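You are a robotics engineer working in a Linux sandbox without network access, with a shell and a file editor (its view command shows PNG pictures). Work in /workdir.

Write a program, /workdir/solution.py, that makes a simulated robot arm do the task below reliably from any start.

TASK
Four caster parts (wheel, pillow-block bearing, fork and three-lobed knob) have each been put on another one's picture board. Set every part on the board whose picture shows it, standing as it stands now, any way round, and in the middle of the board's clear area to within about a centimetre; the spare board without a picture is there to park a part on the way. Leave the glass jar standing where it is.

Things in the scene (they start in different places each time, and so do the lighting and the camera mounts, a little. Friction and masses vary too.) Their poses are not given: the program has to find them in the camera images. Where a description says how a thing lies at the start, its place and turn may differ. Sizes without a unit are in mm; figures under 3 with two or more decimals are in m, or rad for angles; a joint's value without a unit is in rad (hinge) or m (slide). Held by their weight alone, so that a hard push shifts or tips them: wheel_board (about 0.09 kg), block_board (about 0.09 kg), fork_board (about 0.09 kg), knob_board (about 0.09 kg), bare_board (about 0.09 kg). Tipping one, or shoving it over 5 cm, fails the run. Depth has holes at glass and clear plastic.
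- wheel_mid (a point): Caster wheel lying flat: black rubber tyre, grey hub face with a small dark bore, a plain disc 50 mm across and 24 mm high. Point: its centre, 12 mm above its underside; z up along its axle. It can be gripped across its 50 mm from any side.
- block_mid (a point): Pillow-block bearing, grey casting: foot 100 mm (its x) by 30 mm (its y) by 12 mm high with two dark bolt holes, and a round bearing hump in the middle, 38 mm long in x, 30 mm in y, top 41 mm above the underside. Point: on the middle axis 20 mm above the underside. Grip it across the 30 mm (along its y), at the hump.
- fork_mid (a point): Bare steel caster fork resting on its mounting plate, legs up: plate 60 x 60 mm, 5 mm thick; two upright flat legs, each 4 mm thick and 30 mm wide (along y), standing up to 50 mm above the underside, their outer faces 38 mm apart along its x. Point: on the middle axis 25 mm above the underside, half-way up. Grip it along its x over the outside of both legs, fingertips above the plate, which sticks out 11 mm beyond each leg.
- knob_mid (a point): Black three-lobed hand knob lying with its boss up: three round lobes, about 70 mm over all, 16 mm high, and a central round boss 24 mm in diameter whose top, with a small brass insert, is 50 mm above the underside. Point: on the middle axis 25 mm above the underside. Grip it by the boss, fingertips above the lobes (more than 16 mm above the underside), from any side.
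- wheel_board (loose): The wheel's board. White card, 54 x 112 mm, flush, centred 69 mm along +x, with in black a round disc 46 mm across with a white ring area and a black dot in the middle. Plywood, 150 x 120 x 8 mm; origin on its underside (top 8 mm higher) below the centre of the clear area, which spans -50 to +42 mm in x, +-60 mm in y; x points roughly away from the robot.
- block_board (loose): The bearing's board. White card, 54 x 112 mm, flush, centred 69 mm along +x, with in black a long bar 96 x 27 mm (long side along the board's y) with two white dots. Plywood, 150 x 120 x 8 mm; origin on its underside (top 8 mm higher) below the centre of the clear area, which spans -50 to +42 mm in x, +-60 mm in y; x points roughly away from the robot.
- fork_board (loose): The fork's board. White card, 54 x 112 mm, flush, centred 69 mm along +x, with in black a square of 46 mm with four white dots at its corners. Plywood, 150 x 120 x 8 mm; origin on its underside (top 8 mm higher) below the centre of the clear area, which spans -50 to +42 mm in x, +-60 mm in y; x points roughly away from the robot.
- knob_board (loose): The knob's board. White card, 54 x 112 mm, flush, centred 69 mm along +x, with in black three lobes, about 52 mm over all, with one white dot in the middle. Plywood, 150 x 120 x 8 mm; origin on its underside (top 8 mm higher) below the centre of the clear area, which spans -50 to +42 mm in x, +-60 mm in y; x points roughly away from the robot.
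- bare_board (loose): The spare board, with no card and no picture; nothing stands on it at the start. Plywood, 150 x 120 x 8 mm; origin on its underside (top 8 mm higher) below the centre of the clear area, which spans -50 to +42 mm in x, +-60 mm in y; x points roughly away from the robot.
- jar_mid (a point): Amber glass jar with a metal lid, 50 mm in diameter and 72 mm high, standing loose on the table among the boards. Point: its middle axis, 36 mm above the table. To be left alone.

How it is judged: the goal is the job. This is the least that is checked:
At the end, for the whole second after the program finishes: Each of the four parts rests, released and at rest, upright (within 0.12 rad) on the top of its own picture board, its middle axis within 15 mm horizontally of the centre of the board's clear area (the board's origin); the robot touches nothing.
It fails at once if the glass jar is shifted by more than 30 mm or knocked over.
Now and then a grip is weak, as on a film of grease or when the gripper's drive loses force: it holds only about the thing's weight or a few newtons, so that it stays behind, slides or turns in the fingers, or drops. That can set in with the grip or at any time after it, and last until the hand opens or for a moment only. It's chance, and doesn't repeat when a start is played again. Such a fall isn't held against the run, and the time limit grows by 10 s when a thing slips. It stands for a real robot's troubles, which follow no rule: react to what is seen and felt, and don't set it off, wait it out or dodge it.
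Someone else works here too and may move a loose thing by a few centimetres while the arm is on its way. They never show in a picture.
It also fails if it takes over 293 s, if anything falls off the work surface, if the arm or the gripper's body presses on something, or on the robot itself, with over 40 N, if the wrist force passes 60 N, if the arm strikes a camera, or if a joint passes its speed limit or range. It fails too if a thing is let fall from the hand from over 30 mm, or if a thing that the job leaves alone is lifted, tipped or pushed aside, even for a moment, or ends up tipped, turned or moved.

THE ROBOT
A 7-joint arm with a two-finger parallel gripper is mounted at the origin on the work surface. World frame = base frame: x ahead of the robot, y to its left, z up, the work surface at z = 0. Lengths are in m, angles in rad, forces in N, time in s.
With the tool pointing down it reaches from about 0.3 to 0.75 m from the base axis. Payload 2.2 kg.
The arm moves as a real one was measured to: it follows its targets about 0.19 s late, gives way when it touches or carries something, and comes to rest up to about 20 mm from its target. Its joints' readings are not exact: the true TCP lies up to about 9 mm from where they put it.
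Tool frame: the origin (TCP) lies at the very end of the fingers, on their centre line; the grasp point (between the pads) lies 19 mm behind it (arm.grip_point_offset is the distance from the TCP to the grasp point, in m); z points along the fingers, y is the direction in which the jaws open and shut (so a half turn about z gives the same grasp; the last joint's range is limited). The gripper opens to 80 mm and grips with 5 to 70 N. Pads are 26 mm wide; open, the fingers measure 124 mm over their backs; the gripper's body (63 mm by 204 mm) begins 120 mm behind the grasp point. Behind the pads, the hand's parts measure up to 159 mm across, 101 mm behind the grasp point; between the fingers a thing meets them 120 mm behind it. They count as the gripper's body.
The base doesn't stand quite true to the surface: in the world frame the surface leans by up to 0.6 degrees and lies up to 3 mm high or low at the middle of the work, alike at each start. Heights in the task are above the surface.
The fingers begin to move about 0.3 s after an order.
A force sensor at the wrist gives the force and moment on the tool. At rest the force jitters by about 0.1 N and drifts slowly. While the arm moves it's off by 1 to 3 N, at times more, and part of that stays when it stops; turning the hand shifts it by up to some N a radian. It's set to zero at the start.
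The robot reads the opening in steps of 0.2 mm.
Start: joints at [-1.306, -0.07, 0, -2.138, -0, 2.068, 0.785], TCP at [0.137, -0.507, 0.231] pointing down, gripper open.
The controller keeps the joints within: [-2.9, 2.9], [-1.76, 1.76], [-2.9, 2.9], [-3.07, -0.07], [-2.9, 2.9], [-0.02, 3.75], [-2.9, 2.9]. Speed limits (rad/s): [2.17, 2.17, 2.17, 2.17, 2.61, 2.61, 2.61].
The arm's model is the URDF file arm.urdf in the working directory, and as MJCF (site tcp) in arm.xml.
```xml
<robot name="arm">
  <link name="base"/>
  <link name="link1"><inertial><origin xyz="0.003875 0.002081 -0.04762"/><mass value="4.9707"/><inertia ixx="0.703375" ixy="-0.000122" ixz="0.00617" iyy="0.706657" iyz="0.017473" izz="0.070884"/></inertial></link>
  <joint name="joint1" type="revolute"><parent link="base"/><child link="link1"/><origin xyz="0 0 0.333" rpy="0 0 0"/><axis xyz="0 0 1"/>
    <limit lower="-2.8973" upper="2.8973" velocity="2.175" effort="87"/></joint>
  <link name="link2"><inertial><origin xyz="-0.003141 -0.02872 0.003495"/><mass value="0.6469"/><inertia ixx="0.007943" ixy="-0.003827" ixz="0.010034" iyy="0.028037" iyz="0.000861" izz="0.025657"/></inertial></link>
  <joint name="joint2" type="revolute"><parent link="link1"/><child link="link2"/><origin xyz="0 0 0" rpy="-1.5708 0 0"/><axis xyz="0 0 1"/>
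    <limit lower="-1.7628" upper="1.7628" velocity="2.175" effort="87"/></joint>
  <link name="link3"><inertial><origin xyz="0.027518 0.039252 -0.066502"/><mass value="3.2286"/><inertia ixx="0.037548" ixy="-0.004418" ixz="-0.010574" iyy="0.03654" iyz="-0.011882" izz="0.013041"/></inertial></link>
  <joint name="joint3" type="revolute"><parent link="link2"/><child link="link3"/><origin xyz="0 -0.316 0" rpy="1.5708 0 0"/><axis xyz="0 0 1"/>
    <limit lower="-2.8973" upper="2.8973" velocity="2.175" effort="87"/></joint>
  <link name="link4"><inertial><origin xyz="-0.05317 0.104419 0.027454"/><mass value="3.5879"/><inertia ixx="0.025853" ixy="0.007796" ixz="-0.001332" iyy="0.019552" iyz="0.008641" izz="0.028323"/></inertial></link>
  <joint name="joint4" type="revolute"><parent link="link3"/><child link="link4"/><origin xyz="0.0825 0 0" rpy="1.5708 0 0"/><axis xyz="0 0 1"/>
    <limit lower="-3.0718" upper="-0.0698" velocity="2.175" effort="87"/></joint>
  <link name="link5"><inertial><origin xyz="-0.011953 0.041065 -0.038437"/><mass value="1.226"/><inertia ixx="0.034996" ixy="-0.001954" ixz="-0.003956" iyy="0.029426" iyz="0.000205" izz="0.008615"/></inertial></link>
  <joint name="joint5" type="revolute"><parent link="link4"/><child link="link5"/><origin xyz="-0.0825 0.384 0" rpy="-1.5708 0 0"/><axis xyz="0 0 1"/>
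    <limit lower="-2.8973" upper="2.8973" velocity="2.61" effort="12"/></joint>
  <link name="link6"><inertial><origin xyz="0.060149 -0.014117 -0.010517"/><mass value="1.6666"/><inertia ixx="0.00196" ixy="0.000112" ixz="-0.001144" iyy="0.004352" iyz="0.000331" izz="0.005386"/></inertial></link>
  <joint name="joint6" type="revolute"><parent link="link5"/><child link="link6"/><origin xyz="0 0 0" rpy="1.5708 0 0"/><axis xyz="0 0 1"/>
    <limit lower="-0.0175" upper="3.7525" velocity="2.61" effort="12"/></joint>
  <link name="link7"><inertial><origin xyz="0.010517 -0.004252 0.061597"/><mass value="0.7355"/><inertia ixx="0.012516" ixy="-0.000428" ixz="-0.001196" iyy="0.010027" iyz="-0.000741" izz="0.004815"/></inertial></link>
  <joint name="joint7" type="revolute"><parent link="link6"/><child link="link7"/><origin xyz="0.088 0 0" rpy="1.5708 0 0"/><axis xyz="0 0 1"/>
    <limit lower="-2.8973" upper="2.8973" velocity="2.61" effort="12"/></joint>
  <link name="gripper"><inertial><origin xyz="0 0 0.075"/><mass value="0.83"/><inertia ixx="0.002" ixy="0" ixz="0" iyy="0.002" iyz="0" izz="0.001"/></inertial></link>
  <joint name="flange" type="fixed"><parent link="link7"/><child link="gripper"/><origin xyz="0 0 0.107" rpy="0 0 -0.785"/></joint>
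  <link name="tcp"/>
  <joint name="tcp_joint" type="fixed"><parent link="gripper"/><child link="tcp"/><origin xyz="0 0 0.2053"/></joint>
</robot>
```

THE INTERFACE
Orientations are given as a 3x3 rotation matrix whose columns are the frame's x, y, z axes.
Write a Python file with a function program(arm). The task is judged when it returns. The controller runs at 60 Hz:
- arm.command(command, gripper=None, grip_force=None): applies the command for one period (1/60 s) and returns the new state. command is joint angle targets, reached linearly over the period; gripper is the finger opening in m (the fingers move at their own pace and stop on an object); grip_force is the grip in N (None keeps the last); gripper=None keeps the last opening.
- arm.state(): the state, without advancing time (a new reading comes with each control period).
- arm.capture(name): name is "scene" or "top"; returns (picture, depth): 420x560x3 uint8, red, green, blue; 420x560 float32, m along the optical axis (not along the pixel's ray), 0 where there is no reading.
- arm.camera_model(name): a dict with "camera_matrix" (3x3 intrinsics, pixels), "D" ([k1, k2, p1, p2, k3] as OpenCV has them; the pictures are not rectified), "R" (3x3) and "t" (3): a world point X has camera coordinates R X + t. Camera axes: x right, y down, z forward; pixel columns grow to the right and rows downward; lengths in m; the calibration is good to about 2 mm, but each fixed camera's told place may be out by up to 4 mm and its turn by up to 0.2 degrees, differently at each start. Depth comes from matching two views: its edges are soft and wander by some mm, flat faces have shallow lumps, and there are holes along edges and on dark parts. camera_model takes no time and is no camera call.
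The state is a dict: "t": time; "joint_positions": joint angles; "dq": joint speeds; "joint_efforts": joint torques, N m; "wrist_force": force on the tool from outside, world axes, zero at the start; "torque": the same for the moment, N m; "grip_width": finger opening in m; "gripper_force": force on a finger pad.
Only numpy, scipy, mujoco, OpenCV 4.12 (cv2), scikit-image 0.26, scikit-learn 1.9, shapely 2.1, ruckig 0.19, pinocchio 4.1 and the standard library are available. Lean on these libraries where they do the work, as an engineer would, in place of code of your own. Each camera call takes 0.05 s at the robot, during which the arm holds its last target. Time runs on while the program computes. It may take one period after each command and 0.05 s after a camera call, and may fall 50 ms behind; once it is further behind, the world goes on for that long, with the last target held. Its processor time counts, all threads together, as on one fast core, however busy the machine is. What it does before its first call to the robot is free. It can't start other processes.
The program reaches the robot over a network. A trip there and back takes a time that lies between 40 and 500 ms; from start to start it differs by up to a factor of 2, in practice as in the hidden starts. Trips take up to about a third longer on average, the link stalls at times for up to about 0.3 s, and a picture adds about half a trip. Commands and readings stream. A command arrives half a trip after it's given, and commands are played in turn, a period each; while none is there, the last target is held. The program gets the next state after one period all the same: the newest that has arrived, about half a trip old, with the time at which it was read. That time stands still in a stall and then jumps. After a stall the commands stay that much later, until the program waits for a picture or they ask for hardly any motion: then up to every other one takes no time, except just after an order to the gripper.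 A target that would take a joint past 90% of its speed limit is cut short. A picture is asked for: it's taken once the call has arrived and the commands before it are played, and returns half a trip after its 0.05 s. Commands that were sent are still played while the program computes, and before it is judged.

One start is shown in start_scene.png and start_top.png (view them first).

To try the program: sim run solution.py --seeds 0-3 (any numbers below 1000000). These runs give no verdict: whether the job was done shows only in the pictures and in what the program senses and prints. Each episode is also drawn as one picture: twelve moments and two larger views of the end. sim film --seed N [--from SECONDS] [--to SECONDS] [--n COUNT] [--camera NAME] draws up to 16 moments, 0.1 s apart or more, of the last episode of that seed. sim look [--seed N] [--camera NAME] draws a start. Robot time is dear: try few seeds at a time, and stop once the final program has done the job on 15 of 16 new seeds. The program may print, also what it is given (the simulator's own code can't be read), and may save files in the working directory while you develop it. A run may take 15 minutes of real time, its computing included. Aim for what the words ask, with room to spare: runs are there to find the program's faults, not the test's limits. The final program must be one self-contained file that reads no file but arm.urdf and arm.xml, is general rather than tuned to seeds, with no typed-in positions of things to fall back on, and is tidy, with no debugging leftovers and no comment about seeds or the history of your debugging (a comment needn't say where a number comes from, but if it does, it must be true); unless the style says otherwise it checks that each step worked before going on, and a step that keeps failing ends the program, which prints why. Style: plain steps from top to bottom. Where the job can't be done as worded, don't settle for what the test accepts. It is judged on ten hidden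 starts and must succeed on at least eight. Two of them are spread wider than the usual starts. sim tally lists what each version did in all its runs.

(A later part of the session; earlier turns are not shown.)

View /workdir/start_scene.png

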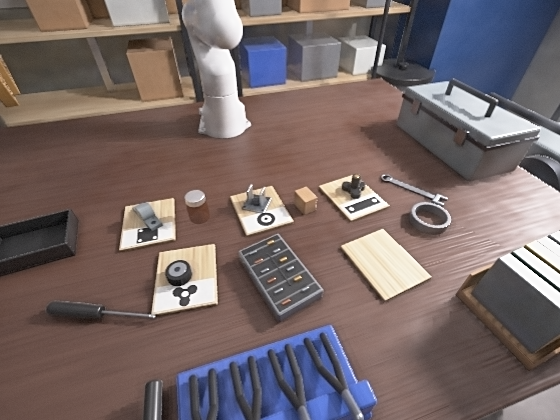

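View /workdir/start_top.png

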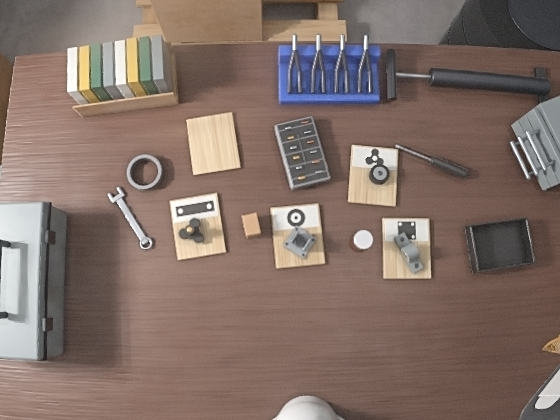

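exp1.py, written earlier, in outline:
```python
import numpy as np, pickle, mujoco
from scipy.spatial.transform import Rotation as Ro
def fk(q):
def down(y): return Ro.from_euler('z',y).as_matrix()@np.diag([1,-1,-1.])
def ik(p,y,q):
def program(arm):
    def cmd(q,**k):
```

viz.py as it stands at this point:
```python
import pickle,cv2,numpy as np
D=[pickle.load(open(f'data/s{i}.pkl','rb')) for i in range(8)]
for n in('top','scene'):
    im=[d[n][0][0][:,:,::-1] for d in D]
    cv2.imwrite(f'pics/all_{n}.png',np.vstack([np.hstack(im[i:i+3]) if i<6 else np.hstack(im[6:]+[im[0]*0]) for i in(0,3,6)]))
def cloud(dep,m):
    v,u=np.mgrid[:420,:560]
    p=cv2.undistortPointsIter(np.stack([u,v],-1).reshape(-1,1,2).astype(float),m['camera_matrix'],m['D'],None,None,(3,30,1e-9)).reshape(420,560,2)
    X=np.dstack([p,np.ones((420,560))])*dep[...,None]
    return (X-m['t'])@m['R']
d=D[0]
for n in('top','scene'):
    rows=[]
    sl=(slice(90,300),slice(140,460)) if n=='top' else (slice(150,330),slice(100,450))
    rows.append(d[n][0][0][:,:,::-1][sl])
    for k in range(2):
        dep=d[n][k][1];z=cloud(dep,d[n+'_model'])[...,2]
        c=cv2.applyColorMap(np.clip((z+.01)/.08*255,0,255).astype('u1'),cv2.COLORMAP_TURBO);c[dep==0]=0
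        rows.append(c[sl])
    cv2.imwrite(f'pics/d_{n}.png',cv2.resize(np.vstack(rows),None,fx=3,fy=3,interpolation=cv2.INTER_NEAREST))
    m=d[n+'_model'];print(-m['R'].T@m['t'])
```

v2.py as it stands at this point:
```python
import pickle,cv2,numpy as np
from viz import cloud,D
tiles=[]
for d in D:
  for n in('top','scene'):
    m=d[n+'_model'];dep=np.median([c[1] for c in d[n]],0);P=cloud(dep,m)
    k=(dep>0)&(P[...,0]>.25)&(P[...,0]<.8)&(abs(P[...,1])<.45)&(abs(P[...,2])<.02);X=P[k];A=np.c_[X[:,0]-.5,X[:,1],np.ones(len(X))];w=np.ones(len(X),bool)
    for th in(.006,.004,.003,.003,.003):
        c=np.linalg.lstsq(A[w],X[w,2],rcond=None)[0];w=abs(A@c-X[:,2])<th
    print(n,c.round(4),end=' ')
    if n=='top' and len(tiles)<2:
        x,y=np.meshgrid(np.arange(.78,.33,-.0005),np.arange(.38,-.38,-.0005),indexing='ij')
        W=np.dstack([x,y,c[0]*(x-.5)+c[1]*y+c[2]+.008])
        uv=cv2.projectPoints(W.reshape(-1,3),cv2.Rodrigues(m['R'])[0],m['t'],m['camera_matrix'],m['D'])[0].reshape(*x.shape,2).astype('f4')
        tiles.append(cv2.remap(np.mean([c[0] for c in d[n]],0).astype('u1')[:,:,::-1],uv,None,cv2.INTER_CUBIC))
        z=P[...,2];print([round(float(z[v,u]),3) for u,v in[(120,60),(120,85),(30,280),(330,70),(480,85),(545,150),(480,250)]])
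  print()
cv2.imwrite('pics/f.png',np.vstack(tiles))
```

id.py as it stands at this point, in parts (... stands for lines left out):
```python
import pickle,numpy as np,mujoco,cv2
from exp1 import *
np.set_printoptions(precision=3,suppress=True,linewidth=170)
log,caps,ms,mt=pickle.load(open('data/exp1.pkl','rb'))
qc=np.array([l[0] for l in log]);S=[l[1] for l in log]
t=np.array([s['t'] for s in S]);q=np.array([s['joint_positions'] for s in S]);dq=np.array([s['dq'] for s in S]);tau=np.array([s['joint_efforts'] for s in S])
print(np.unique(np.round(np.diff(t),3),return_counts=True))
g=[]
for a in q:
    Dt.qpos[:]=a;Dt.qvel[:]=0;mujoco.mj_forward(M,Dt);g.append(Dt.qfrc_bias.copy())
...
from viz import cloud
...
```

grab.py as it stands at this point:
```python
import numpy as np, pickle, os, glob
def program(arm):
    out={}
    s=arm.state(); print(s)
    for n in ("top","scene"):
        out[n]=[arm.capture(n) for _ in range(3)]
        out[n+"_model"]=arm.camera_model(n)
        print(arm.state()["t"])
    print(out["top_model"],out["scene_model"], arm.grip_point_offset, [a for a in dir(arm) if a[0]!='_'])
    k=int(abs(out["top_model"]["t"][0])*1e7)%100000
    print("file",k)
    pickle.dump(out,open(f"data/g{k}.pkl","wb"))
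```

```bash
cd /workdir; cat > head.py <<'E'
"""Put four caster parts on the boards whose pictures show them.

The steps are in program() at the end of the file. Things are located in the "table frame":
the top camera's x and y, with z the height above the table as the cameras see it.
"""
import itertools
from dataclasses import dataclass, replace

import cv2
import mujoco
import numpy as np
from scipy import ndimage
from scipy.optimize import least_squares, linear_sum_assignment, minimize
from scipy.spatial.transform import Rotation

cv2.setNumThreads(1)


class Failure(Exception):
    """A step did not work; the message says why."""


def turn(yaw):
    return Rotation.from_euler("z", yaw).as_matrix()


def pointing_down(yaw):
    return turn(yaw) @ np.diag([1.0, -1.0, -1.0])


def wrap(angle, period):
    return (angle + period / 2) % period - period / 2


# ------------------------------------------------------------------ what the things look like

class Shape:
    """A solid made of MJCF geoms, for predicting what a depth camera sees of it."""

    def __init__(self, geoms, assets=""):
        self.model = mujoco.MjModel.from_xml_string(
            f"<mujoco><asset>{assets}</asset><worldbody><body>{geoms}</body></worldbody></mujoco>")
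        self.data = mujoco.MjData(self.model)
        mujoco.mj_forward(self.model, self.data)

    def depth(self, eye, rays, position, rotation):
        """Depth along each ray from the eye to the solid, inf where the ray misses it."""
        local = rays.reshape(-1, 3) @ rotation
        depth, geom = np.empty(len(local)), np.empty(len(local), np.int32)
        mujoco.mj_multiRay(self.model, self.data, (eye - position) @ rotation, local.ravel(),
                           None, True, -1, geom, depth, None, len(local), 10.0)
        return np.where(geom < 0, np.inf, depth).reshape(rays.shape[:2])


def box(size, bottom=0.0, x=0.0):
    a, b, c = np.array(size) / 2
    return f'<geom type="box" size="{a} {b} {c}" pos="{x} 0 {bottom + c}"/>'


def disc(radius, height, x=0.0, y=0.0):
    return f'<geom type="cylinder" size="{radius} {height / 2}" pos="{x} {y} {height / 2}"/>'


@dataclass(frozen=True)
class Kind:
    shape: Shape
    height: float
    radius: float       # of the circle round its footprint
    symmetry: float     # turn after which it looks the same; 0 if it is round
    width: float        # between the fingers
    tip_height: float   # of the fingertips above its underside when it is gripped
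    hand_yaw: float     # turn of the hand against the part; None if any side will do


THIRDS = np.array([[np.cos(a), np.sin(a)] for a in np.radians([0, 120, 240])])
HUMP = '<geom type="cylinder" size="0.019 0.015" pos="0 0 0.022" euler="90 0 0"/>'
KINDS = {
    "wheel": Kind(Shape(disc(0.025, 0.024)), 0.024, 0.025, 0.0, 0.050, 0.004, None),
    "block": Kind(Shape(box((0.1, 0.03, 0.012)) + box((0.038, 0.03, 0.022)) + HUMP),
                  0.041, 0.053, np.pi, 0.030, 0.007, 0.0),
    "fork": Kind(Shape(box((0.06, 0.06, 0.005))
                       + "".join(box((0.004, 0.03, 0.05), x=x) for x in (-0.017, 0.017))),
                 0.050, 0.043, np.pi, 0.038, 0.014, np.pi / 2),
    "knob": Kind(Shape(disc(0.012, 0.05) + disc(0.017, 0.016)
                       + "".join(disc(0.014, 0.016, *xy) for xy in 0.022 * THIRDS)),
                 0.050, 0.036, 2 * np.pi / 3, 0.024, 0.023, None),
}

# A finger is a wedge: distance behind the tip, half its width, its thickness.
FINGER_SECTIONS = [(0.0, 0.0075, 0.003), (0.085, 0.013, 0.037), (0.122, 0.013, 0.037)]
FINGER = Shape('<geom type="mesh" mesh="finger"/>', '<mesh name="finger" vertex="%s"/>' % " ".join(
    f"{side * half} {y} {-back}" for back, half, thick in FINGER_SECTIONS
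    for side in (-1, 1) for y in (0, thick)))

BOARD_TOP = 0.008
BOARD_HALF = np.array([0.075, 0.060])
BOARD_MIDDLE = np.array([0.025, 0.0])   # the middle of the plywood, from the board's origin
CARD_MIDDLE = np.array([0.069, 0.0])
CARD_GRID = np.dstack(np.mgrid[-25:26, -53:54]) / 1000


def card_pictures():
    """Where each card is black, on CARD_GRID."""
    x, y = np.moveaxis(abs(CARD_GRID), 2, 0)

    def dot(radius, at=(0, 0)):
        return np.linalg.norm(CARD_GRID - at, axis=2) < radius

    lobes = np.any([dot(0.0095, xy) for xy in 0.017 * THIRDS], axis=0)
    return {
        "wheel": dot(0.023) & ~dot(0.012) | dot(0.004),
        "block": (x < 0.0135) & (y < 0.048) & (np.hypot(x, y - 0.036) > 0.0065),
        "fork": (x < 0.023) & (y < 0.023) & (np.hypot(x - 0.016, y - 0.016) > 0.0045),
        "knob": (lobes | dot(0.011)) & ~dot(0.0065),
    }


@dataclass(frozen=True)
class Board:
    origin: np.ndarray
    yaw: float
    score: float = 0.0   # share of its outline that was seen

    def to_table(self, xy):
        return self.origin + xy @ turn(self.yaw)[:2, :2].T

    def covers(self, xy, margin=0.0):
        local = (xy - self.origin) @ turn(self.yaw)[:2, :2] - BOARD_MIDDLE
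        return np.all(abs(local) < BOARD_HALF + margin, axis=-1)


@dataclass(frozen=True)
class Part:
    name: str
    position: np.ndarray   # the middle of its underside
    yaw: float
    misfit: float = 0.0    # 0 if the depth picture shows just this shape, 1 if nothing is there

    @property
    def kind(self):
        return KINDS[self.name]

    @property
    def xy(self):
        return self.position[:2]


# ------------------------------------------------------------------ cameras

CELL = 0.002
MAP_CORNER = np.array([0.16, -0.60])
MAP = MAP_CORNER + CELL * np.dstack(np.mgrid[:370, :600])   # the table within the arm's reach


def map_index(xy):
    return np.moveaxis((xy - MAP_CORNER) / CELL, -1, 0)


def read_map(values, xy):
    return ndimage.map_coordinates(values, map_index(xy), order=1)


class Camera:
    """A fixed camera, with its rays in the table frame."""

    def __init__(self, arm, name):
        self.arm, self.name = arm, name
        model = arm.camera_model(name)
        self.matrix, self.distortion = model["camera_matrix"], model["D"]
        pixels = np.dstack(np.mgrid[:420, :560][::-1]).reshape(-1, 1, 2).astype(float)
        flat = cv2.undistortPoints(pixels, self.matrix, self.distortion).reshape(420, 560, 2)
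        self.to_camera = np.array(model["R"])
        self.eye = -model["t"] @ self.to_camera
        self.rays = np.dstack([flat, np.ones((420, 560))]) @ self.to_camera
        self.table = self.map_pixels = None

    def level(self, depth):
        """Fit the table's plane (z = table . [x, y, 1]) and measure heights from it."""
        points = (self.eye + self.rays * depth[..., None])[::3, ::3].reshape(-1, 3)
        on_map = np.all((points[:, :2] > MAP[0, 0]) & (points[:, :2] < MAP[-1, -1]), axis=1)
        points = points[on_map & (abs(points[:, 2]) < 0.02)]
        terms = np.c_[points[:, :2], np.ones(len(points))]
        inliers = np.ones(len(points), bool)
        for band in (0.006, 0.004, 0.003, 0.003, 0.003):
            self.table = np.linalg.lstsq(terms[inliers], points[inliers, 2], rcond=None)[0]
            inliers = abs(terms @ self.table - points[:, 2]) < band
        shear = np.eye(3)
        shear[2, :2] = -self.table[:2]
        self.rays = self.rays @ shear.T
        self.to_camera = self.to_camera @ np.linalg.inv(shear)
        self.move_to(shear @ self.eye - [0, 0, self.table[2]])

    def move_to(self, eye):
        self.eye = eye
        self.map_pixels = self.project(MAP, BOARD_TOP)

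    def project(self, xy, z):
        points = np.concatenate([xy, np.broadcast_to(z, xy.shape[:-1])[..., None]], axis=-1)
        seen = (points.reshape(-1, 3) - self.eye) @ self.to_camera.T
        pixels = cv2.projectPoints(seen, np.zeros(3), np.zeros(3), self.matrix, self.distortion)[0]
        return pixels.reshape(xy.shape).astype(np.float32)

    def window(self, position, radius, height):
        """The rows and columns that show an upright cylinder."""
        angles = np.arange(8) * np.pi / 4
        ring = position[:2] + radius * np.c_[np.cos(angles), np.sin(angles)]
        pixels = np.vstack([self.project(ring, position[2] + z) for z in (0, height)])
        left, top = np.clip(pixels.min(axis=0), 0, (552, 412)).astype(int)
        right, bottom = np.clip(pixels.max(axis=0) + 2, 8, (560, 420)).astype(int)
        return slice(top, bottom), slice(left, right)

    def look(self):
        picture, depth = self.arm.capture(self.name)
        if self.table is None:
            self.level(depth)
        return View(self, picture, depth)


class View:
    """One picture. `valid` marks the pixels with a depth that are lower than any raised hand."""

    def __init__(self, camera, picture, depth):
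        self.camera, self.depth = camera, depth
        self.grey = picture[..., 1].astype(np.float32)
        self.height = (camera.eye[2] + camera.rays[..., 2] * depth).astype(np.float32)
        high = (depth > 0) & (self.height > 0.085)
        self.valid = (depth > 0) & (cv2.dilate(high.astype(np.uint8), np.ones((7, 7))) == 0)

    def points(self, window=np.s_[:, :]):
        return self.camera.eye + self.camera.rays[window] * self.depth[window][..., None]


# ------------------------------------------------------------------ finding boards

def board_outline():
    """Points round a board, from its origin, and the inward normals there."""
    points, normals = [], []
    for axis, side in itertools.product((0, 1), (-1, 1)):
        normal, along = -side * np.eye(2)[axis], np.eye(2)[1 - axis]
        for s in np.arange(0.005 - BOARD_HALF[1 - axis], BOARD_HALF[1 - axis] - 0.004, 0.002):
            points.append(BOARD_MIDDLE - normal * BOARD_HALF + s * along)
            normals.append(normal)
    return np.array(points), np.array(normals)


OUTLINE, INWARD = board_outline()


def edge_map(view):
    """Steps towards brighter, on MAP, wherever the picture shows something as low as a board."""
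    pixels = view.camera.map_pixels
    bright = cv2.remap(np.log(view.grey + 20), pixels, None, cv2.INTER_LINEAR)
    tall = ((view.depth > 0) & (view.height > BOARD_TOP + 0.012)).astype(np.uint8)
    hidden = cv2.remap(cv2.dilate(tall, np.ones((3, 3))), pixels, None, cv2.INTER_NEAREST,
                       borderValue=1)
    slope = np.array(np.gradient(cv2.GaussianBlur(bright, (0, 0), 1.2)))
    return slope * (hidden == 0) / np.hypot(np.hypot(*slope), 0.05)


def outline_score(edges, origins, yaw):
    """How well the edges show a board at each of the origins."""
    rotation = turn(yaw)[:2, :2]
    points, normals = origins[..., None, :] + OUTLINE @ rotation.T, INWARD @ rotation.T
    return sum(read_map(edges[i], points) * normals[:, i] for i in (0, 1)).mean(axis=-1)


def search_boards(edges, yaws, count, near=None, reach=0.07):
    """The best `count` boards that do not overlap, on the whole map or near a point."""
    pad = 60
    corner, size = np.zeros(2, int), MAP.shape[:2]
    if near is not None:
        half = pad + int(reach / CELL)
        corner, size = np.maximum(map_index(near).astype(int) - half, 0), (2 * half, 2 * half)
    window = tuple(slice(c, c + n) for c, n in zip(corner, size))
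    scores = []
    for yaw in yaws:
        rotation = turn(yaw)[:2, :2]
        cells = tuple(np.rint(OUTLINE @ rotation.T / CELL + pad).astype(int).T)
        score = 0
        for edge, normal in zip(edges, (INWARD @ rotation.T).T):
            kernel = np.zeros((2 * pad + 1, 2 * pad + 1), np.float32)
            np.add.at(kernel, cells, normal)
            score = score + cv2.filter2D(edge[window], -1, kernel, borderType=cv2.BORDER_CONSTANT)
        scores.append(score)
    best, best_yaw, places = np.max(scores, axis=0), np.argmax(scores, axis=0), MAP[window]
    if near is not None:
        best[np.linalg.norm(places - near, axis=2) > reach] = -np.inf
    boards = []
    for _ in range(count):
        cell = np.unravel_index(best.argmax(), best.shape)
        start = np.r_[places[cell], yaws[best_yaw[cell]]]
        simplex = start + np.vstack([np.zeros(3), np.diag([0.002, 0.002, 0.03])])
        fit = minimize(lambda v: -outline_score(edges, v[:2], v[2]), start, method="Nelder-Mead",
                       options={"initial_simplex": simplex, "xatol": 5e-4, "fatol": 1e-3})
        boards.append(Board(fit.x[:2], fit.x[2], -fit.fun))
        best[boards[-1].covers(places, 0.035)] = -np.inf
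    return boards


def follow_board(edges, board):
    return search_boards(edges, board.yaw + np.radians(np.arange(-28, 29, 4)), 1, board.origin)[0]


def read_card(view, board, part):
    """How well the card matches each picture, leaving out what the part on the board hides."""
    camera = view.camera
    pixels = camera.project(board.to_table(CARD_MIDDLE + CARD_GRID), BOARD_TOP)
    window = camera.window(part.position, part.kind.radius + 0.01, part.kind.height)
    hidden = np.zeros(view.depth.shape, np.uint8)
    hidden[window] = predict_height(camera, window, part) > 0
    seen = cv2.remap(cv2.dilate(hidden, np.ones((3, 3))), pixels, None, cv2.INTER_NEAREST) == 0
    dark = -np.log(cv2.remap(view.grey, pixels, None, cv2.INTER_LINEAR) + 20)
    return [np.corrcoef(dark[seen], ndimage.gaussian_filter(1.0 * black, 1.5)[seen])[0, 1]
            for black in card_pictures().values()]


# ------------------------------------------------------------------ finding parts and fingers

DEPTH_BLUR = 1.3   # pixels


def soften(image):
    return cv2.GaussianBlur(image.astype(np.float32), (0, 0), DEPTH_BLUR)


def predict_height(camera, window, part):
    """The height at which each pixel sees the part, 0 where it does not."""
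    rays = camera.rays[window]
    depth = part.kind.shape.depth(camera.eye, rays, part.position, turn(part.yaw))
    return np.maximum(camera.eye[2] + rays[..., 2] * depth, 0)


def floor_height(camera, window, boards):
    """The height each pixel would see if there were only the table and the boards."""
    rays = camera.rays[window]
    xy = camera.eye[:2] + rays[..., :2] * (BOARD_TOP - camera.eye[2]) / rays[..., 2:]
    return BOARD_TOP * np.any([board.covers(xy) for board in boards], axis=0)


def search_part(view, guess, reach, boards):
    """Slide the part's predicted depth picture, at every turn, over the real one."""
    camera, kind = view.camera, guess.kind
    inner = camera.window(guess.position, kind.radius + 0.012, kind.height)
    outer = camera.window(guess.position, kind.radius + 0.012 + reach, kind.height)
    weight = view.valid[outer].astype(np.float32)
    seen = weight * (view.height[outer] - floor_height(camera, outer, boards)).astype(np.float32)
    centre = camera.project(guess.xy, guess.position[2] + kind.height / 2)
    found = []
    for yaw in np.arange(0, max(kind.symmetry, 0.1), np.pi / 12):
        height = predict_height(camera, inner, replace(guess, yaw=yaw))
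        model = soften(np.maximum(height - guess.position[2], 0))
        near = cv2.dilate((height > 0).astype(np.float32), np.ones((7, 7)))
        ss, sm, mm = (cv2.matchTemplate(image, near * template, cv2.TM_CCORR) for image, template
                      in ((seen * seen, 1), (seen, model), (weight, model * model)))
        prior = 0.1 * np.sum(model * model)   # so that a hidden place is a poor match
        misfit = (ss - 2 * sm + mm + prior) / (mm + prior)
        row, column = np.unravel_index(misfit.argmin(), misfit.shape)
        u, v = np.rint(centre + [column + outer[1].start - inner[1].start,
                                 row + outer[0].start - inner[0].start]).astype(int)
        ray = camera.rays[np.clip(v, 0, 419), np.clip(u, 0, 559)]
        xy = camera.eye[:2] + ray[:2] * (guess.position[2] + kind.height / 2 - camera.eye[2]) / ray[2]
        found.append(Part(guess.name, np.r_[xy, guess.position[2]], yaw, misfit[row, column]))
    return min(found, key=lambda part: part.misfit)


def descend_on(residuals, start, steps, rounds=5):
    """Gauss-Newton with wide differences, since a rendered picture changes in whole pixels."""
    values = np.array(start, float)
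    for _ in range(rounds):
        error = residuals(values)
        slopes = np.array([residuals(values + step) - residuals(values - step)
                           for step in np.diag(steps)]).T / 2
        weight = 1 / np.sqrt(1 + error ** 2)
        change = np.linalg.lstsq(slopes * weight[:, None], -error * weight, rcond=1e-3)[0]
        values += np.clip(change, -3, 3) * steps
        if abs(change).max() < 0.15:
            break
    return values


def fit_part(views, guess, boards):
    """Refine the part's place and turn until its predicted depth matches all the views."""
    kind, patches = guess.kind, []
    for view in views:
        window = view.camera.window(guess.position, kind.radius + 0.012, kind.height)
        outline = (predict_height(view.camera, window, guess) > 0).astype(np.uint8)
        near = (cv2.dilate(outline, np.ones((9, 9))) > 0) & view.valid[window]
        patches.append((view, window, near, floor_height(view.camera, window, boards)))

    def posed(values):
        yaw = values[2] if kind.symmetry else 0.0
        return replace(guess, position=np.r_[values[:2], guess.position[2]], yaw=yaw)

    def residuals(values):
        return np.concatenate([
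            (soften(np.maximum(predict_height(view.camera, window, posed(values)), floor))
             - view.height[window])[near] for view, window, near, floor in patches]) / 0.006

    values = descend_on(residuals, [*guess.xy, guess.yaw], [0.002, 0.002, 0.08])
    empty = residuals(values + [1, 0, 0])
    misfit = (np.sum(residuals(values) ** 2) + 10) / (np.sum(empty ** 2) + 10)
    return replace(posed(values), misfit=misfit)


def finger_depth(camera, window, tcp, rotation, opening):
    rays = camera.rays[window]
    return np.minimum(*(FINGER.depth(camera.eye, rays, tcp + side[:, 1] * opening / 2, side)
                        for side in (rotation, rotation @ turn(np.pi))))


def fit_fingers(view, tcp, rotation, opening, above=0.0):
    """Where the view shows the TCP, going by the fingers' outline and depth above a height."""
    camera = view.camera
    window = camera.window(tcp - [0, 0, 0.015], opening / 2 + 0.045, 0.135)
    depth, points = view.depth[window], view.points(window)
    local = (points - tcp) @ rotation
    close = (depth > 0) & (abs(local[..., 0]) < 0.045) & (abs(local[..., 1]) < 0.12)
    finger = close & (local[..., 2] < 0.02) & (points[..., 2] > above)
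    other = close & ((local[..., 2] < -0.115) | (points[..., 2] < above) & (points[..., 2] > 0.02))
    use = cv2.dilate(other.astype(np.uint8), np.ones((5, 5))) == 0
    outline = soften(np.where(depth > 0, finger, 0.5))
    inside = use & (cv2.erode(finger.astype(np.uint8), np.ones((3, 3))) > 0)

    def residuals(position):
        model = finger_depth(camera, window, position, rotation, opening)
        hit = np.isfinite(model)
        gap = np.clip(np.where(hit, model - depth, 0) / 0.003, -4, 4)
        return np.r_[(soften(hit) - outline)[use] / 0.25, gap[inside]]

    position = descend_on(residuals, tcp, [0.002, 0.002, 0.003], rounds=8)
    gap = (finger_depth(camera, window, position, rotation, opening) - depth)[inside]
    return position if inside.sum() > 60 and np.mean(abs(gap) < 0.006) > 0.6 else None

E
cat > t1.py <<'E'
from head import *
import pickle,time,sys
np.set_printoptions(precision=1,suppress=True,linewidth=170)
class A:
    def __init__(s,d): s.d=d;s.k={'top':0,'scene':0}
    def camera_model(s,n): return s.d[n+'_model']
    def capture(s,n): s.k[n]+=1; return s.d[n][(s.k[n]-1)%3]
tiles=[]
for i in range(8):
    d=pickle.load(open(f'data/s{i}.pkl','rb'));a=A(d);t0=time.process_time()
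    T,S=Camera(a,'top'),Camera(a,'scene');tv=[T.look() for _ in range(3)];sv=[S.look() for _ in range(3)];t1=time.process_time()
    B=search_boards(edge_map(tv[0]),np.radians(np.arange(-48,49,4)),7);t2=time.process_time()
    print('seed',i,[round(b.score,2) for b in B],round(t1-t0,2),round(t2-t1,2));B=B[:5]
    es=edge_map(sv[0]);im=d['top'][0][0][:,:,::-1].copy();im=cv2.resize(im,None,fx=3,fy=3,interpolation=cv2.INTER_CUBIC)
    for b in B:
        b2=follow_board(es,b);t0=time.process_time()
        ps=[fit_part([tv[0],sv[0]],search_part(tv[0],Part(n,np.r_[b.origin,BOARD_TOP],0),.04,B),B) for n in KINDS]
        p=min(ps,key=lambda p:p.misfit);t1=time.process_time()
        print('  ',p.name,[round(float(x.misfit),2) for x in ps],'scene board',(b2.origin-b.origin)*1e3,round(b2.score,2),round(t1-t0,2),end=' ')
        if p.misfit<.5:
            print('card',np.round(read_card(tv[0],b,p),2).tolist(), 'off',(p.xy-b.origin)*1e3)
            for vs in(tv,sv):
                r=[fit_part([v],search_part(v,p,.06,B),B) for v in vs]
                print('        ',[(*np.round((x.xy-p.xy)*1e3,1).tolist(),round(np.degrees(wrap(x.yaw-p.yaw,p.kind.symmetry or 1))),round(float(x.misfit),2)) for x in r])
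            p=fit_part(tv[:1],p,B)
            h=predict_height(T,np.s_[:,:],p)>0
            cv2.drawContours(im,cv2.findContours(cv2.resize(h.astype('u1')*255,None,fx=3,fy=3)//128,cv2.RETR_EXTERNAL,cv2.CHAIN_APPROX_NONE)[0],-1,(0,0,255),1)
        else: print()
        for u in T.project(b.to_table(OUTLINE[::3]),BOARD_TOP): cv2.circle(im,tuple(np.rint(u*3+1).astype(int).tolist()),1,(0,255,0),-1)
    tiles.append(im[330:900,440:1380])
cv2.imwrite('pics/f.png',np.vstack([np.hstack(tiles[i:i+2]) for i in(0,2,4)]))
log,caps,ms,mt=pickle.load(open('data/exp1.pkl','rb'))
import exp1
a=A({'scene':[caps[0][0]]*3,'scene_model':ms});S=Camera(a,'scene');S.look()
for c in caps[1:9]:
    p,R,_=exp1.fk(c[2]['joint_positions']);p[2]-=S.table@np.r_[p[:2],1];t0=time.process_time()
    r=[fit_fingers(View(S,*c[0]),p+e,R,c[2]['grip_width'],.08) for e in([0,0,0],[.008,-.008,.005],[-.008,.008,-.005])]
    print(p*1e3,[None if x is None else (x-p)*1e3 for x in r],(time.process_time()-t0)/3)
E
OMP_NUM_THREADS=1 python t1.py
```

View /workdir/pics/f.png

```text
seed 0 [np.float64(0.98), np.float64(0.98), np.float64(0.98), np.float64(0.97), np.float64(0.98), np.float64(0.39), np.float64(0.39)] 0.23 0.68
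   knob [0.32, 0.31, 0.64, 0.04] scene board [-3.6 -2.4] 0.98 0.12 card [0.91, 0.23, 0.64, 0.4] off [29.4 -3.8]
         [(2.4, -0.0, 1, 0.05), (0.5, 1.4, -6, 0.07), (0.6, 2.6, -1, 0.11)]
         [(-1.5, -0.1, 0, 0.02), (-1.4, -0.1, 0, 0.02), (-2.0, -0.3, -1, 0.04)]
   block [0.3, 0.08, 1.77, 0.22] scene board [-6.5 -1.8] 0.91 0.11 card [0.76, 0.37, 0.96, 0.61] off [ 3.6 -5.2]
         [(1.8, 1.4, 0, 0.06), (2.5, -0.0, -1, 0.05), (2.4, 1.5, -5, 0.08)]
         [(-5.3, -2.9, 1, 0.02), (-3.1, -1.8, 1, 0.02), (-4.8, -2.0, 0, 0.03)]
   fork [41.29, 44.4, 21.2, 63.26] scene board [-3.8 -2.2] 0.97 0.13 
   fork [0.43, 0.62, 0.13, 0.65] scene board [-5.8 -0.5] 0.88 0.1 card [0.22, 0.96, 0.39, 0.29] off [  9.1 -12. ]
         [(0.5, 1.8, 0, 0.13), (2.9, 1.8, 2, 0.18), (4.0, 1.3, -2, 0.12)]
         [(-4.0, 0.8, 0, 0.04), (-3.5, 1.3, 1, 0.04), (-5.1, 1.7, 2, 0.04)]
   wheel [0.07, 0.49, 0.69, 0.73] scene board [-6.5 -2. ] 0.96 0.1 card [0.55, 0.32, 0.63, 0.95] off [ -0.3 -17.8]
         [(1.6, -0.7, 0, 0.1), (1.9, 0.3, 0, 0.11), (2.2, 0.8, 0, 0.11)]
         [(-1.8, 1.6, 0, 0.03), (-2.0, 1.3, 0, 0.04), (-1.4, 1.4, 0, 0.03)]
seed 1 [np.float64(0.98), np.float64(0.97), np.float64(0.97), np.float64(0.97), np.float64(0.97), np.float64(0.35), np.float64(0.34)] 0.24 0.64
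   knob [0.35, 0.28, 3.02, 0.09] scene board [ 5.8 -5.9] 0.9 0.12 card [0.94, 0.23, 0.68, 0.46] off [12.1 -8.1]
         [(0.4, 3.6, 1, 0.05), (-0.3, 4.3, 1, 0.06), (1.4, 2.5, 3, 0.05)]
         [(0.3, -2.8, -2, 0.04), (0.0, -2.5, -2, 0.03), (0.2, -2.6, -2, 0.03)]
   wheel [0.11, 0.69, 1.05, 0.92] scene board [ 2.  -4.3] 0.93 0.11 card [0.71, 0.38, 0.92, 0.55] off [-3.8 10. ]
         [(-1.3, 2.6, 0, 0.09), (-1.9, 0.8, 0, 0.17), (0.4, 0.7, 0, 0.15)]
         [(2.1, -2.8, 0, 0.06), (2.5, -3.3, 0, 0.1), (2.7, -3.3, 0, 0.08)]
   block [0.19, 0.07, 4.16, 0.26] scene board [ 3.9 -7.4] 0.97 0.11 card [0.57, 0.31, 0.65, 0.94] off [18.  -3.1]
         [(-1.3, 1.9, 1, 0.06), (-1.4, 0.5, -4, 0.05), (-2.5, 1.6, -1, 0.04)]
         [(2.2, -1.7, 0, 0.03), (1.6, -1.9, -2, 0.02), (1.4, -1.1, -1, 0.02)]
   fork [0.53, 0.99, 0.37, 1.22] scene board [ 6.7 -6.1] 0.88 0.11 card [0.3, 0.97, 0.47, 0.32] off [22.5 -4.8]
         [(1.4, 1.3, -1, 0.17), (1.9, 1.7, -2, 0.13), (2.3, 1.2, 2, 0.15)]
         [(5.3, -7.1, 0, 0.11), (5.3, -7.1, 1, 0.11), (5.5, -7.1, 1, 0.08)]
   wheel [39.25, 49.01, 44.72, 51.77] scene board [ 3.9 -6.6] 0.98 0.11 
seed 2 [np.float64(0.98), np.float64(0.98), np.float64(0.97), np.float64(0.98), np.float64(0.97), np.float64(0.37), np.float64(0.32)] 0.21 0.66
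   wheel [39.68, 45.16, 40.37, 59.1] scene board [-5.1  2.8] 0.98 0.11 
   fork [0.37, 0.56, 0.12, 0.37] scene board [-5.1  1.3] 0.98 0.13 card [0.29, 0.93, 0.44, 0.27] off [15.2 -2.8]
         [(4.1, -0.6, -7, 0.2), (3.1, 1.3, -7, 0.21), (3.3, -0.5, -7, 0.12)]
         [(-1.1, 0.1, 2, 0.01), (-1.2, 0.0, 4, 0.03), (-1.6, 0.7, 4, 0.02)]
   knob [0.32, 0.26, 2.66, 0.06] scene board [-6.1  1.1] 0.96 0.11 card [0.92, 0.25, 0.69, 0.49] off [27.8 -0.7]
         [(1.1, -1.8, 2, 0.05), (0.7, -0.6, -1, 0.05), (0.6, -1.3, -1, 0.06)]
         [(-3.5, 2.8, -1, 0.02), (-1.3, 1.2, -4, 0.04), (-1.0, 1.2, -4, 0.03)]
   block [0.23, 0.06, 0.59, 0.2] scene board [-5.1  0.3] 0.89 0.11 card [0.55, 0.3, 0.69, 0.91] off [29.3 19.9]
         [(3.5, -0.4, -1, 0.08), (1.6, 0.4, 2, 0.07), (3.3, -2.6, 3, 0.09)]
         [(-2.5, 0.5, 0, 0.02), (-3.7, 1.9, 2, 0.02), (-3.8, 1.4, -1, 0.02)]
   wheel [0.1, 0.38, 0.67, 0.57] scene board [-4.5  0.1] 0.96 0.09 card [0.74, 0.45, 0.98, 0.67] off [ 23.1 -11.2]
         [(0.9, 0.4, 0, 0.14), (5.1, 1.3, 0, 0.1), (3.1, 0.6, 0, 0.15)]
         [(-3.4, 1.0, 0, 0.04), (-2.3, 0.3, 0, 0.03), (-3.5, -0.6, 0, 0.02)]
seed 3 [np.float64(0.97), np.float64(0.97), np.float64(0.97), np.float64(0.97), np.float64(0.97), np.float64(0.36), np.float64(0.36)] 0.21 0.64
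   wheel [0.08, 0.73, 0.74, 0.95] scene board [0. 0.] 0.96 0.1 card [0.75, 0.38, 0.97, 0.62] off [-0.  -1.1]
         [(-1.4, -0.4, 0, 0.07), (-2.7, -2.0, 0, 0.06), (-1.0, -2.4, 0, 0.06)]
         [(3.2, -1.5, 0, 0.05), (2.5, -2.2, 0, 0.03), (2.6, -1.4, 0, 0.04)]
   wheel [32.5, 40.51, 38.11, 45.99] scene board [1.9 1.9] 0.97 0.1 
   block [0.2, 0.03, 3.33, 0.22] scene board [-0.5  2.2] 0.91 0.1 card [0.53, 0.34, 0.64, 0.93] off [0.3 7.2]
         [(0.5, 0.0, 1, 0.05), (-1.6, -0.7, -2, 0.06), (-1.4, -1.5, -2, 0.05)]
         [(0.2, 0.1, -1, 0.02), (1.1, -0.1, -1, 0.01), (1.0, 0.0, -1, 0.01)]
   knob [0.3, 0.19, 0.61, 0.05] scene board [2.4 3.7] 0.97 0.1 card [0.28, 0.96, 0.41, 0.24] off [34.8 -3.5]
         [(-1.7, 0.5, 0, 0.06), (0.9, 0.5, 1, 0.11), (-0.1, 1.6, -3, 0.09)]
         [(2.4, 0.2, 0, 0.03), (3.3, 0.5, -4, 0.06), (1.5, -0.1, -2, 0.06)]
   fork [0.48, 1.24, 0.18, 1.16] scene board [-0.3  0.2] 0.89 0.1 card [0.96, 0.25, 0.69, 0.47] off [ 7.2 -7. ]
         [(-0.6, -1.5, -1, 0.15), (-0.3, 0.6, 3, 0.18), (1.8, 0.6, -2, 0.15)]
         [(4.2, -0.3, 3, 0.1), (-1.0, 3.4, 1, 0.08), (3.8, 0.0, 5, 0.11)]
seed 4 [np.float64(0.97), np.float64(0.97), np.float64(0.97), np.float64(0.97), np.float64(0.98), np.float64(0.35), np.float64(0.34)] 0.2 0.61
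   fork [0.46, 0.66, 0.13, 0.61] scene board [1.7 1.3] 0.9 0.11 card [0.94, 0.24, 0.66, 0.45] off [17.8 -4.5]
         [(-1.8, -3.6, 4, 0.49), (-1.5, -4.8, -1, 0.3), (-1.7, -3.4, 5, 0.34)]
         [(2.1, 0.5, 1, 0.02), (0.6, 0.4, 2, 0.03), (1.3, -0.1, 4, 0.04)]
   wheel [31.94, 38.04, 34.81, 51.36] scene board [0.5 0.8] 0.97 0.08 
   wheel [0.07, 0.42, 0.54, 0.75] scene board [-0.2  0.1] 0.94 0.09 card [0.75, 0.4, 0.97, 0.62] off [ 9.5 -5.4]
         [(-0.3, -0.0, 0, 0.05), (-2.3, -2.1, 0, 0.07), (-2.2, -0.8, 0, 0.05)]
         [(0.6, -0.1, 0, 0.14), (-0.8, 0.1, 0, 0.07), (0.4, 0.6, 0, 0.07)]
   block [0.17, 0.04, 2.36, 0.29] scene board [1.  1.7] 0.92 0.1 card [0.52, 0.21, 0.65, 0.93] off [12.3 10.3]
         [(-2.0, 0.9, 0, 0.04), (-2.0, -1.8, 3, 0.06), (-2.4, -0.4, 4, 0.07)]
         [(2.9, -1.0, 3, 0.02), (1.9, -2.3, 6, 0.02), (2.7, -1.3, 4, 0.02)]
   knob [0.31, 0.24, 0.64, 0.04] scene board [3.2 2.6] 0.98 0.12 card [0.1, 0.89, 0.17, 0.03] off [44.8 -7.4]
         [(-0.3, -0.4, -7, 0.08), (-5.1, 0.5, 3, 0.09), (-2.0, 0.2, -1, 0.07)]
         [(0.2, 0.1, 2, 0.02), (-0.6, 0.1, 1, 0.01), (-0.4, 0.2, 0, 0.02)]
seed 5 [np.float64(0.98), np.float64(0.98), np.float64(0.97), np.float64(0.98), np.float64(0.97), np.float64(0.36), np.float64(0.35)] 0.23 0.63
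   fork [0.31, 0.43, 0.09, 0.37] scene board [ 1.6 -1.5] 0.95 0.1 card [0.19, 0.95, 0.23, 0.05] off [ 39.6 -17.1]
         [(-2.5, -0.1, -2, 0.17), (-2.5, -0.5, -4, 0.18), (-2.2, -0.5, -2, 0.15)]
         [(2.0, 1.0, -2, 0.03), (3.9, 0.9, -1, 0.03), (2.3, 0.7, -4, 0.02)]
   block [0.21, 0.08, 3.07, 0.33] scene board [ 4.  -3.2] 0.92 0.12 card [0.77, 0.4, 0.96, 0.67] off [14.1 -7.4]
         [(-1.2, 2.8, 5, 0.06), (1.2, 2.5, 2, 0.07), (-1.0, 2.7, 3, 0.05)]
         [(3.8, -2.1, 4, 0.03), (3.5, -1.0, 3, 0.05), (1.2, -0.5, -1, 0.04)]
   knob [0.31, 0.22, 0.53, 0.08] scene board [ 4.1 -0.1] 0.98 0.12 card [0.96, 0.26, 0.67, 0.39] off [33.2  6.9]
         [(-3.0, -1.3, -1, 0.06), (-4.8, -0.5, -1, 0.05), (-3.2, -2.4, 1, 0.09)]
         [(2.6, -0.1, -1, 0.03), (2.0, 1.2, -1, 0.02), (1.8, -0.4, 0, 0.03)]
   wheel [0.06, 0.55, 0.82, 0.63] scene board [ 5.7 -2.2] 0.98 0.12 card [0.53, 0.33, 0.63, 0.93] off [  9.6 -21.9]
         [(-2.5, 2.9, 0, 0.06), (-3.0, 2.0, 0, 0.06), (-2.2, 3.1, 0, 0.05)]
         [(1.7, -1.0, 0, 0.02), (1.7, -1.0, 0, 0.02), (2.2, -1.6, 0, 0.02)]
   wheel [23.42, 31.41, 29.94, 37.64] scene board [1.9 0.7] 0.96 0.1 
seed 6 [np.float64(0.96), np.float64(0.95), np.float64(0.96), np.float64(0.95), np.float64(0.92), np.float64(0.33), np.float64(0.33)] 0.19 0.59
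   wheel [0.12, 0.74, 1.07, 0.95] scene board [6.  1.2] 0.97 0.12 card [0.73, 0.4, 0.94, 0.68] off [21.9 14.8]
         [(-4.6, -2.3, 0, 0.07), (-5.1, -5.4, 0, 0.1), (-5.5, -3.7, 0, 0.19)]
         [(4.5, 0.8, 0, 0.04), (3.4, 1.5, 0, 0.03), (4.3, 1.5, 0, 0.04)]
   knob [0.29, 0.29, 3.84, 0.17] scene board [6.2 0.7] 0.87 0.1 card [0.22, 0.96, 0.38, 0.27] off [ 0.3 -1. ]
         [(-1.3, -1.3, -1, 0.06), (-0.1, 1.6, -1, 0.09), (-1.7, 0.7, 0, 0.1)]
         [(7.0, 2.6, -1, 0.05), (6.9, 1.5, 0, 0.04), (7.1, 2.7, -2, 0.04)]
   fork [28.86, 35.27, 15.35, 42.15] scene board [6.3 1.8] 0.98 0.1 
   fork [0.46, 0.76, 0.11, 0.72] scene board [ 6.5 -0.1] 0.68 0.11 card [0.88, 0.2, 0.58, 0.39] off [23.3 -0. ]
         [(-3.9, -0.3, -3, 0.25), (-2.0, -0.4, -4, 0.17), (-2.2, 0.3, -8, 0.15)]
         [(2.1, -1.0, 1, 0.05), (2.5, -0.1, 2, 0.03), (1.1, 0.4, -1, 0.04)]
   block [0.2, 0.06, 1.24, 0.33] scene board [ 6.6 -0.2] 0.72 0.09 card [0.61, 0.3, 0.69, 0.95] off [-2.6  6.9]
         [(-1.0, -0.0, 3, 0.05), (-3.3, -2.4, 3, 0.1), (-2.0, 0.2, 2, 0.1)]
         [(2.5, -0.9, -5, 0.05), (4.0, -0.6, -5, 0.04), (4.5, -2.7, -3, 0.04)]
seed 7 [np.float64(0.98), np.float64(0.98), np.float64(0.97), np.float64(0.97), np.float64(0.97), np.float64(0.36), np.float64(0.37)] 0.2 0.6
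   wheel [0.04, 0.38, 0.7, 0.61] scene board [-0.9  1.4] 0.98 0.11 card [0.76, 0.41, 0.94, 0.67] off [29.7  3.5]
         [(0.4, -0.2, 0, 0.09), (0.2, -0.1, 0, 0.08), (1.7, 0.9, 0, 0.1)]
         [(0.3, 0.2, 0, 0.02), (1.3, 1.2, 0, 0.02), (0.6, 0.4, 0, 0.02)]
   fork [0.41, 0.57, 0.09, 0.48] scene board [-2.4  0.9] 0.97 0.12 card [0.93, 0.16, 0.7, 0.46] off [39.9  5.9]
         [(2.9, -0.8, 9, 0.19), (4.6, 1.6, -4, 0.14), (5.9, -0.8, 3, 0.18)]
         [(-1.0, -0.2, -3, 0.02), (-0.8, 0.1, -2, 0.02), (0.3, -0.2, -4, 0.02)]
   block [0.25, 0.07, 0.86, 0.33] scene board [-1.2  4.6] 0.87 0.11 card [0.59, 0.3, 0.71, 0.93] off [-0.3  8.1]
         [(-0.4, -2.2, 3, 0.06), (1.1, -4.5, 5, 0.09), (-1.5, -2.3, 0, 0.09)]
         [(-0.7, 2.9, -6, 0.03), (-1.3, 4.0, -6, 0.02), (-2.0, 3.7, -5, 0.02)]
   fork [26.18, 35.21, 9.39, 38.14] scene board [-2.4  2.9] 0.97 0.09 
   knob [0.3, 0.21, 0.5, 0.05] scene board [-1.8  6.5] 0.87 0.1 card [0.3, 0.95, 0.45, 0.28] off [23.1  6.6]
         [(-0.8, -2.3, 0, 0.05), (-0.5, -1.7, 1, 0.04), (0.2, 0.9, -2, 0.05)]
         [(0.4, 2.3, 1, 0.02), (-1.9, 4.4, 0, 0.03), (-1.5, 3.6, 2, 0.03)]
[ 447.7 -249.    95. ] [array([-3.4,  0.6, -7.7]), array([-3.1, -2.2, -0.4]), array([-3.7,  1. , -7.3])] 0.09683802333333347
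[ 447.7 -249.    95. ] [array([-2.4,  0.2, -4.4]), array([-2. , -0.4, -1.9]), array([-2.5,  0.7, -4. ])] 0.09730419333333273
[ 648.4 -151.6   92.5] [array([-1.9,  1.6, -9.6]), array([-2. ,  0.8, -1.6]), array([-2.8,  2.6, -7.9])] 0.151784239999999
[613.8 199.4  89.8] [array([-4. ,  3.4, -8.6]), array([-3.5,  3.2, -6.9]), array([-4.1,  3.5, -9.2])] 0.09458281666666697
[421.2 250.6  86.1] [array([-2.5,  0.7, -1.4]), array([-2.5,  0.4, -0.9]), array([-2.8,  2. , -2.1])] 0.050253263333332875
[448.7   0.4  89.7] [array([-3. ,  2.6, -5.2]), array([-3. ,  2.2, -4.2]), array([-3.3,  3.2, -5.6])] 0.06093646666666667
[448.7   0.4  89.7] [array([-4.1,  2.8, -6.7]), array([-4. ,  2.2, -5.3]), array([-4. ,  3.6, -6. ])] 0.04954588333333376
[284.7   1.   91. ] [array([-5.6,  4.2, -8.6]), array([-5.3,  2.7, -3.6]), array([-5.8,  4.5, -8.4])] 0.05365906966666619
```

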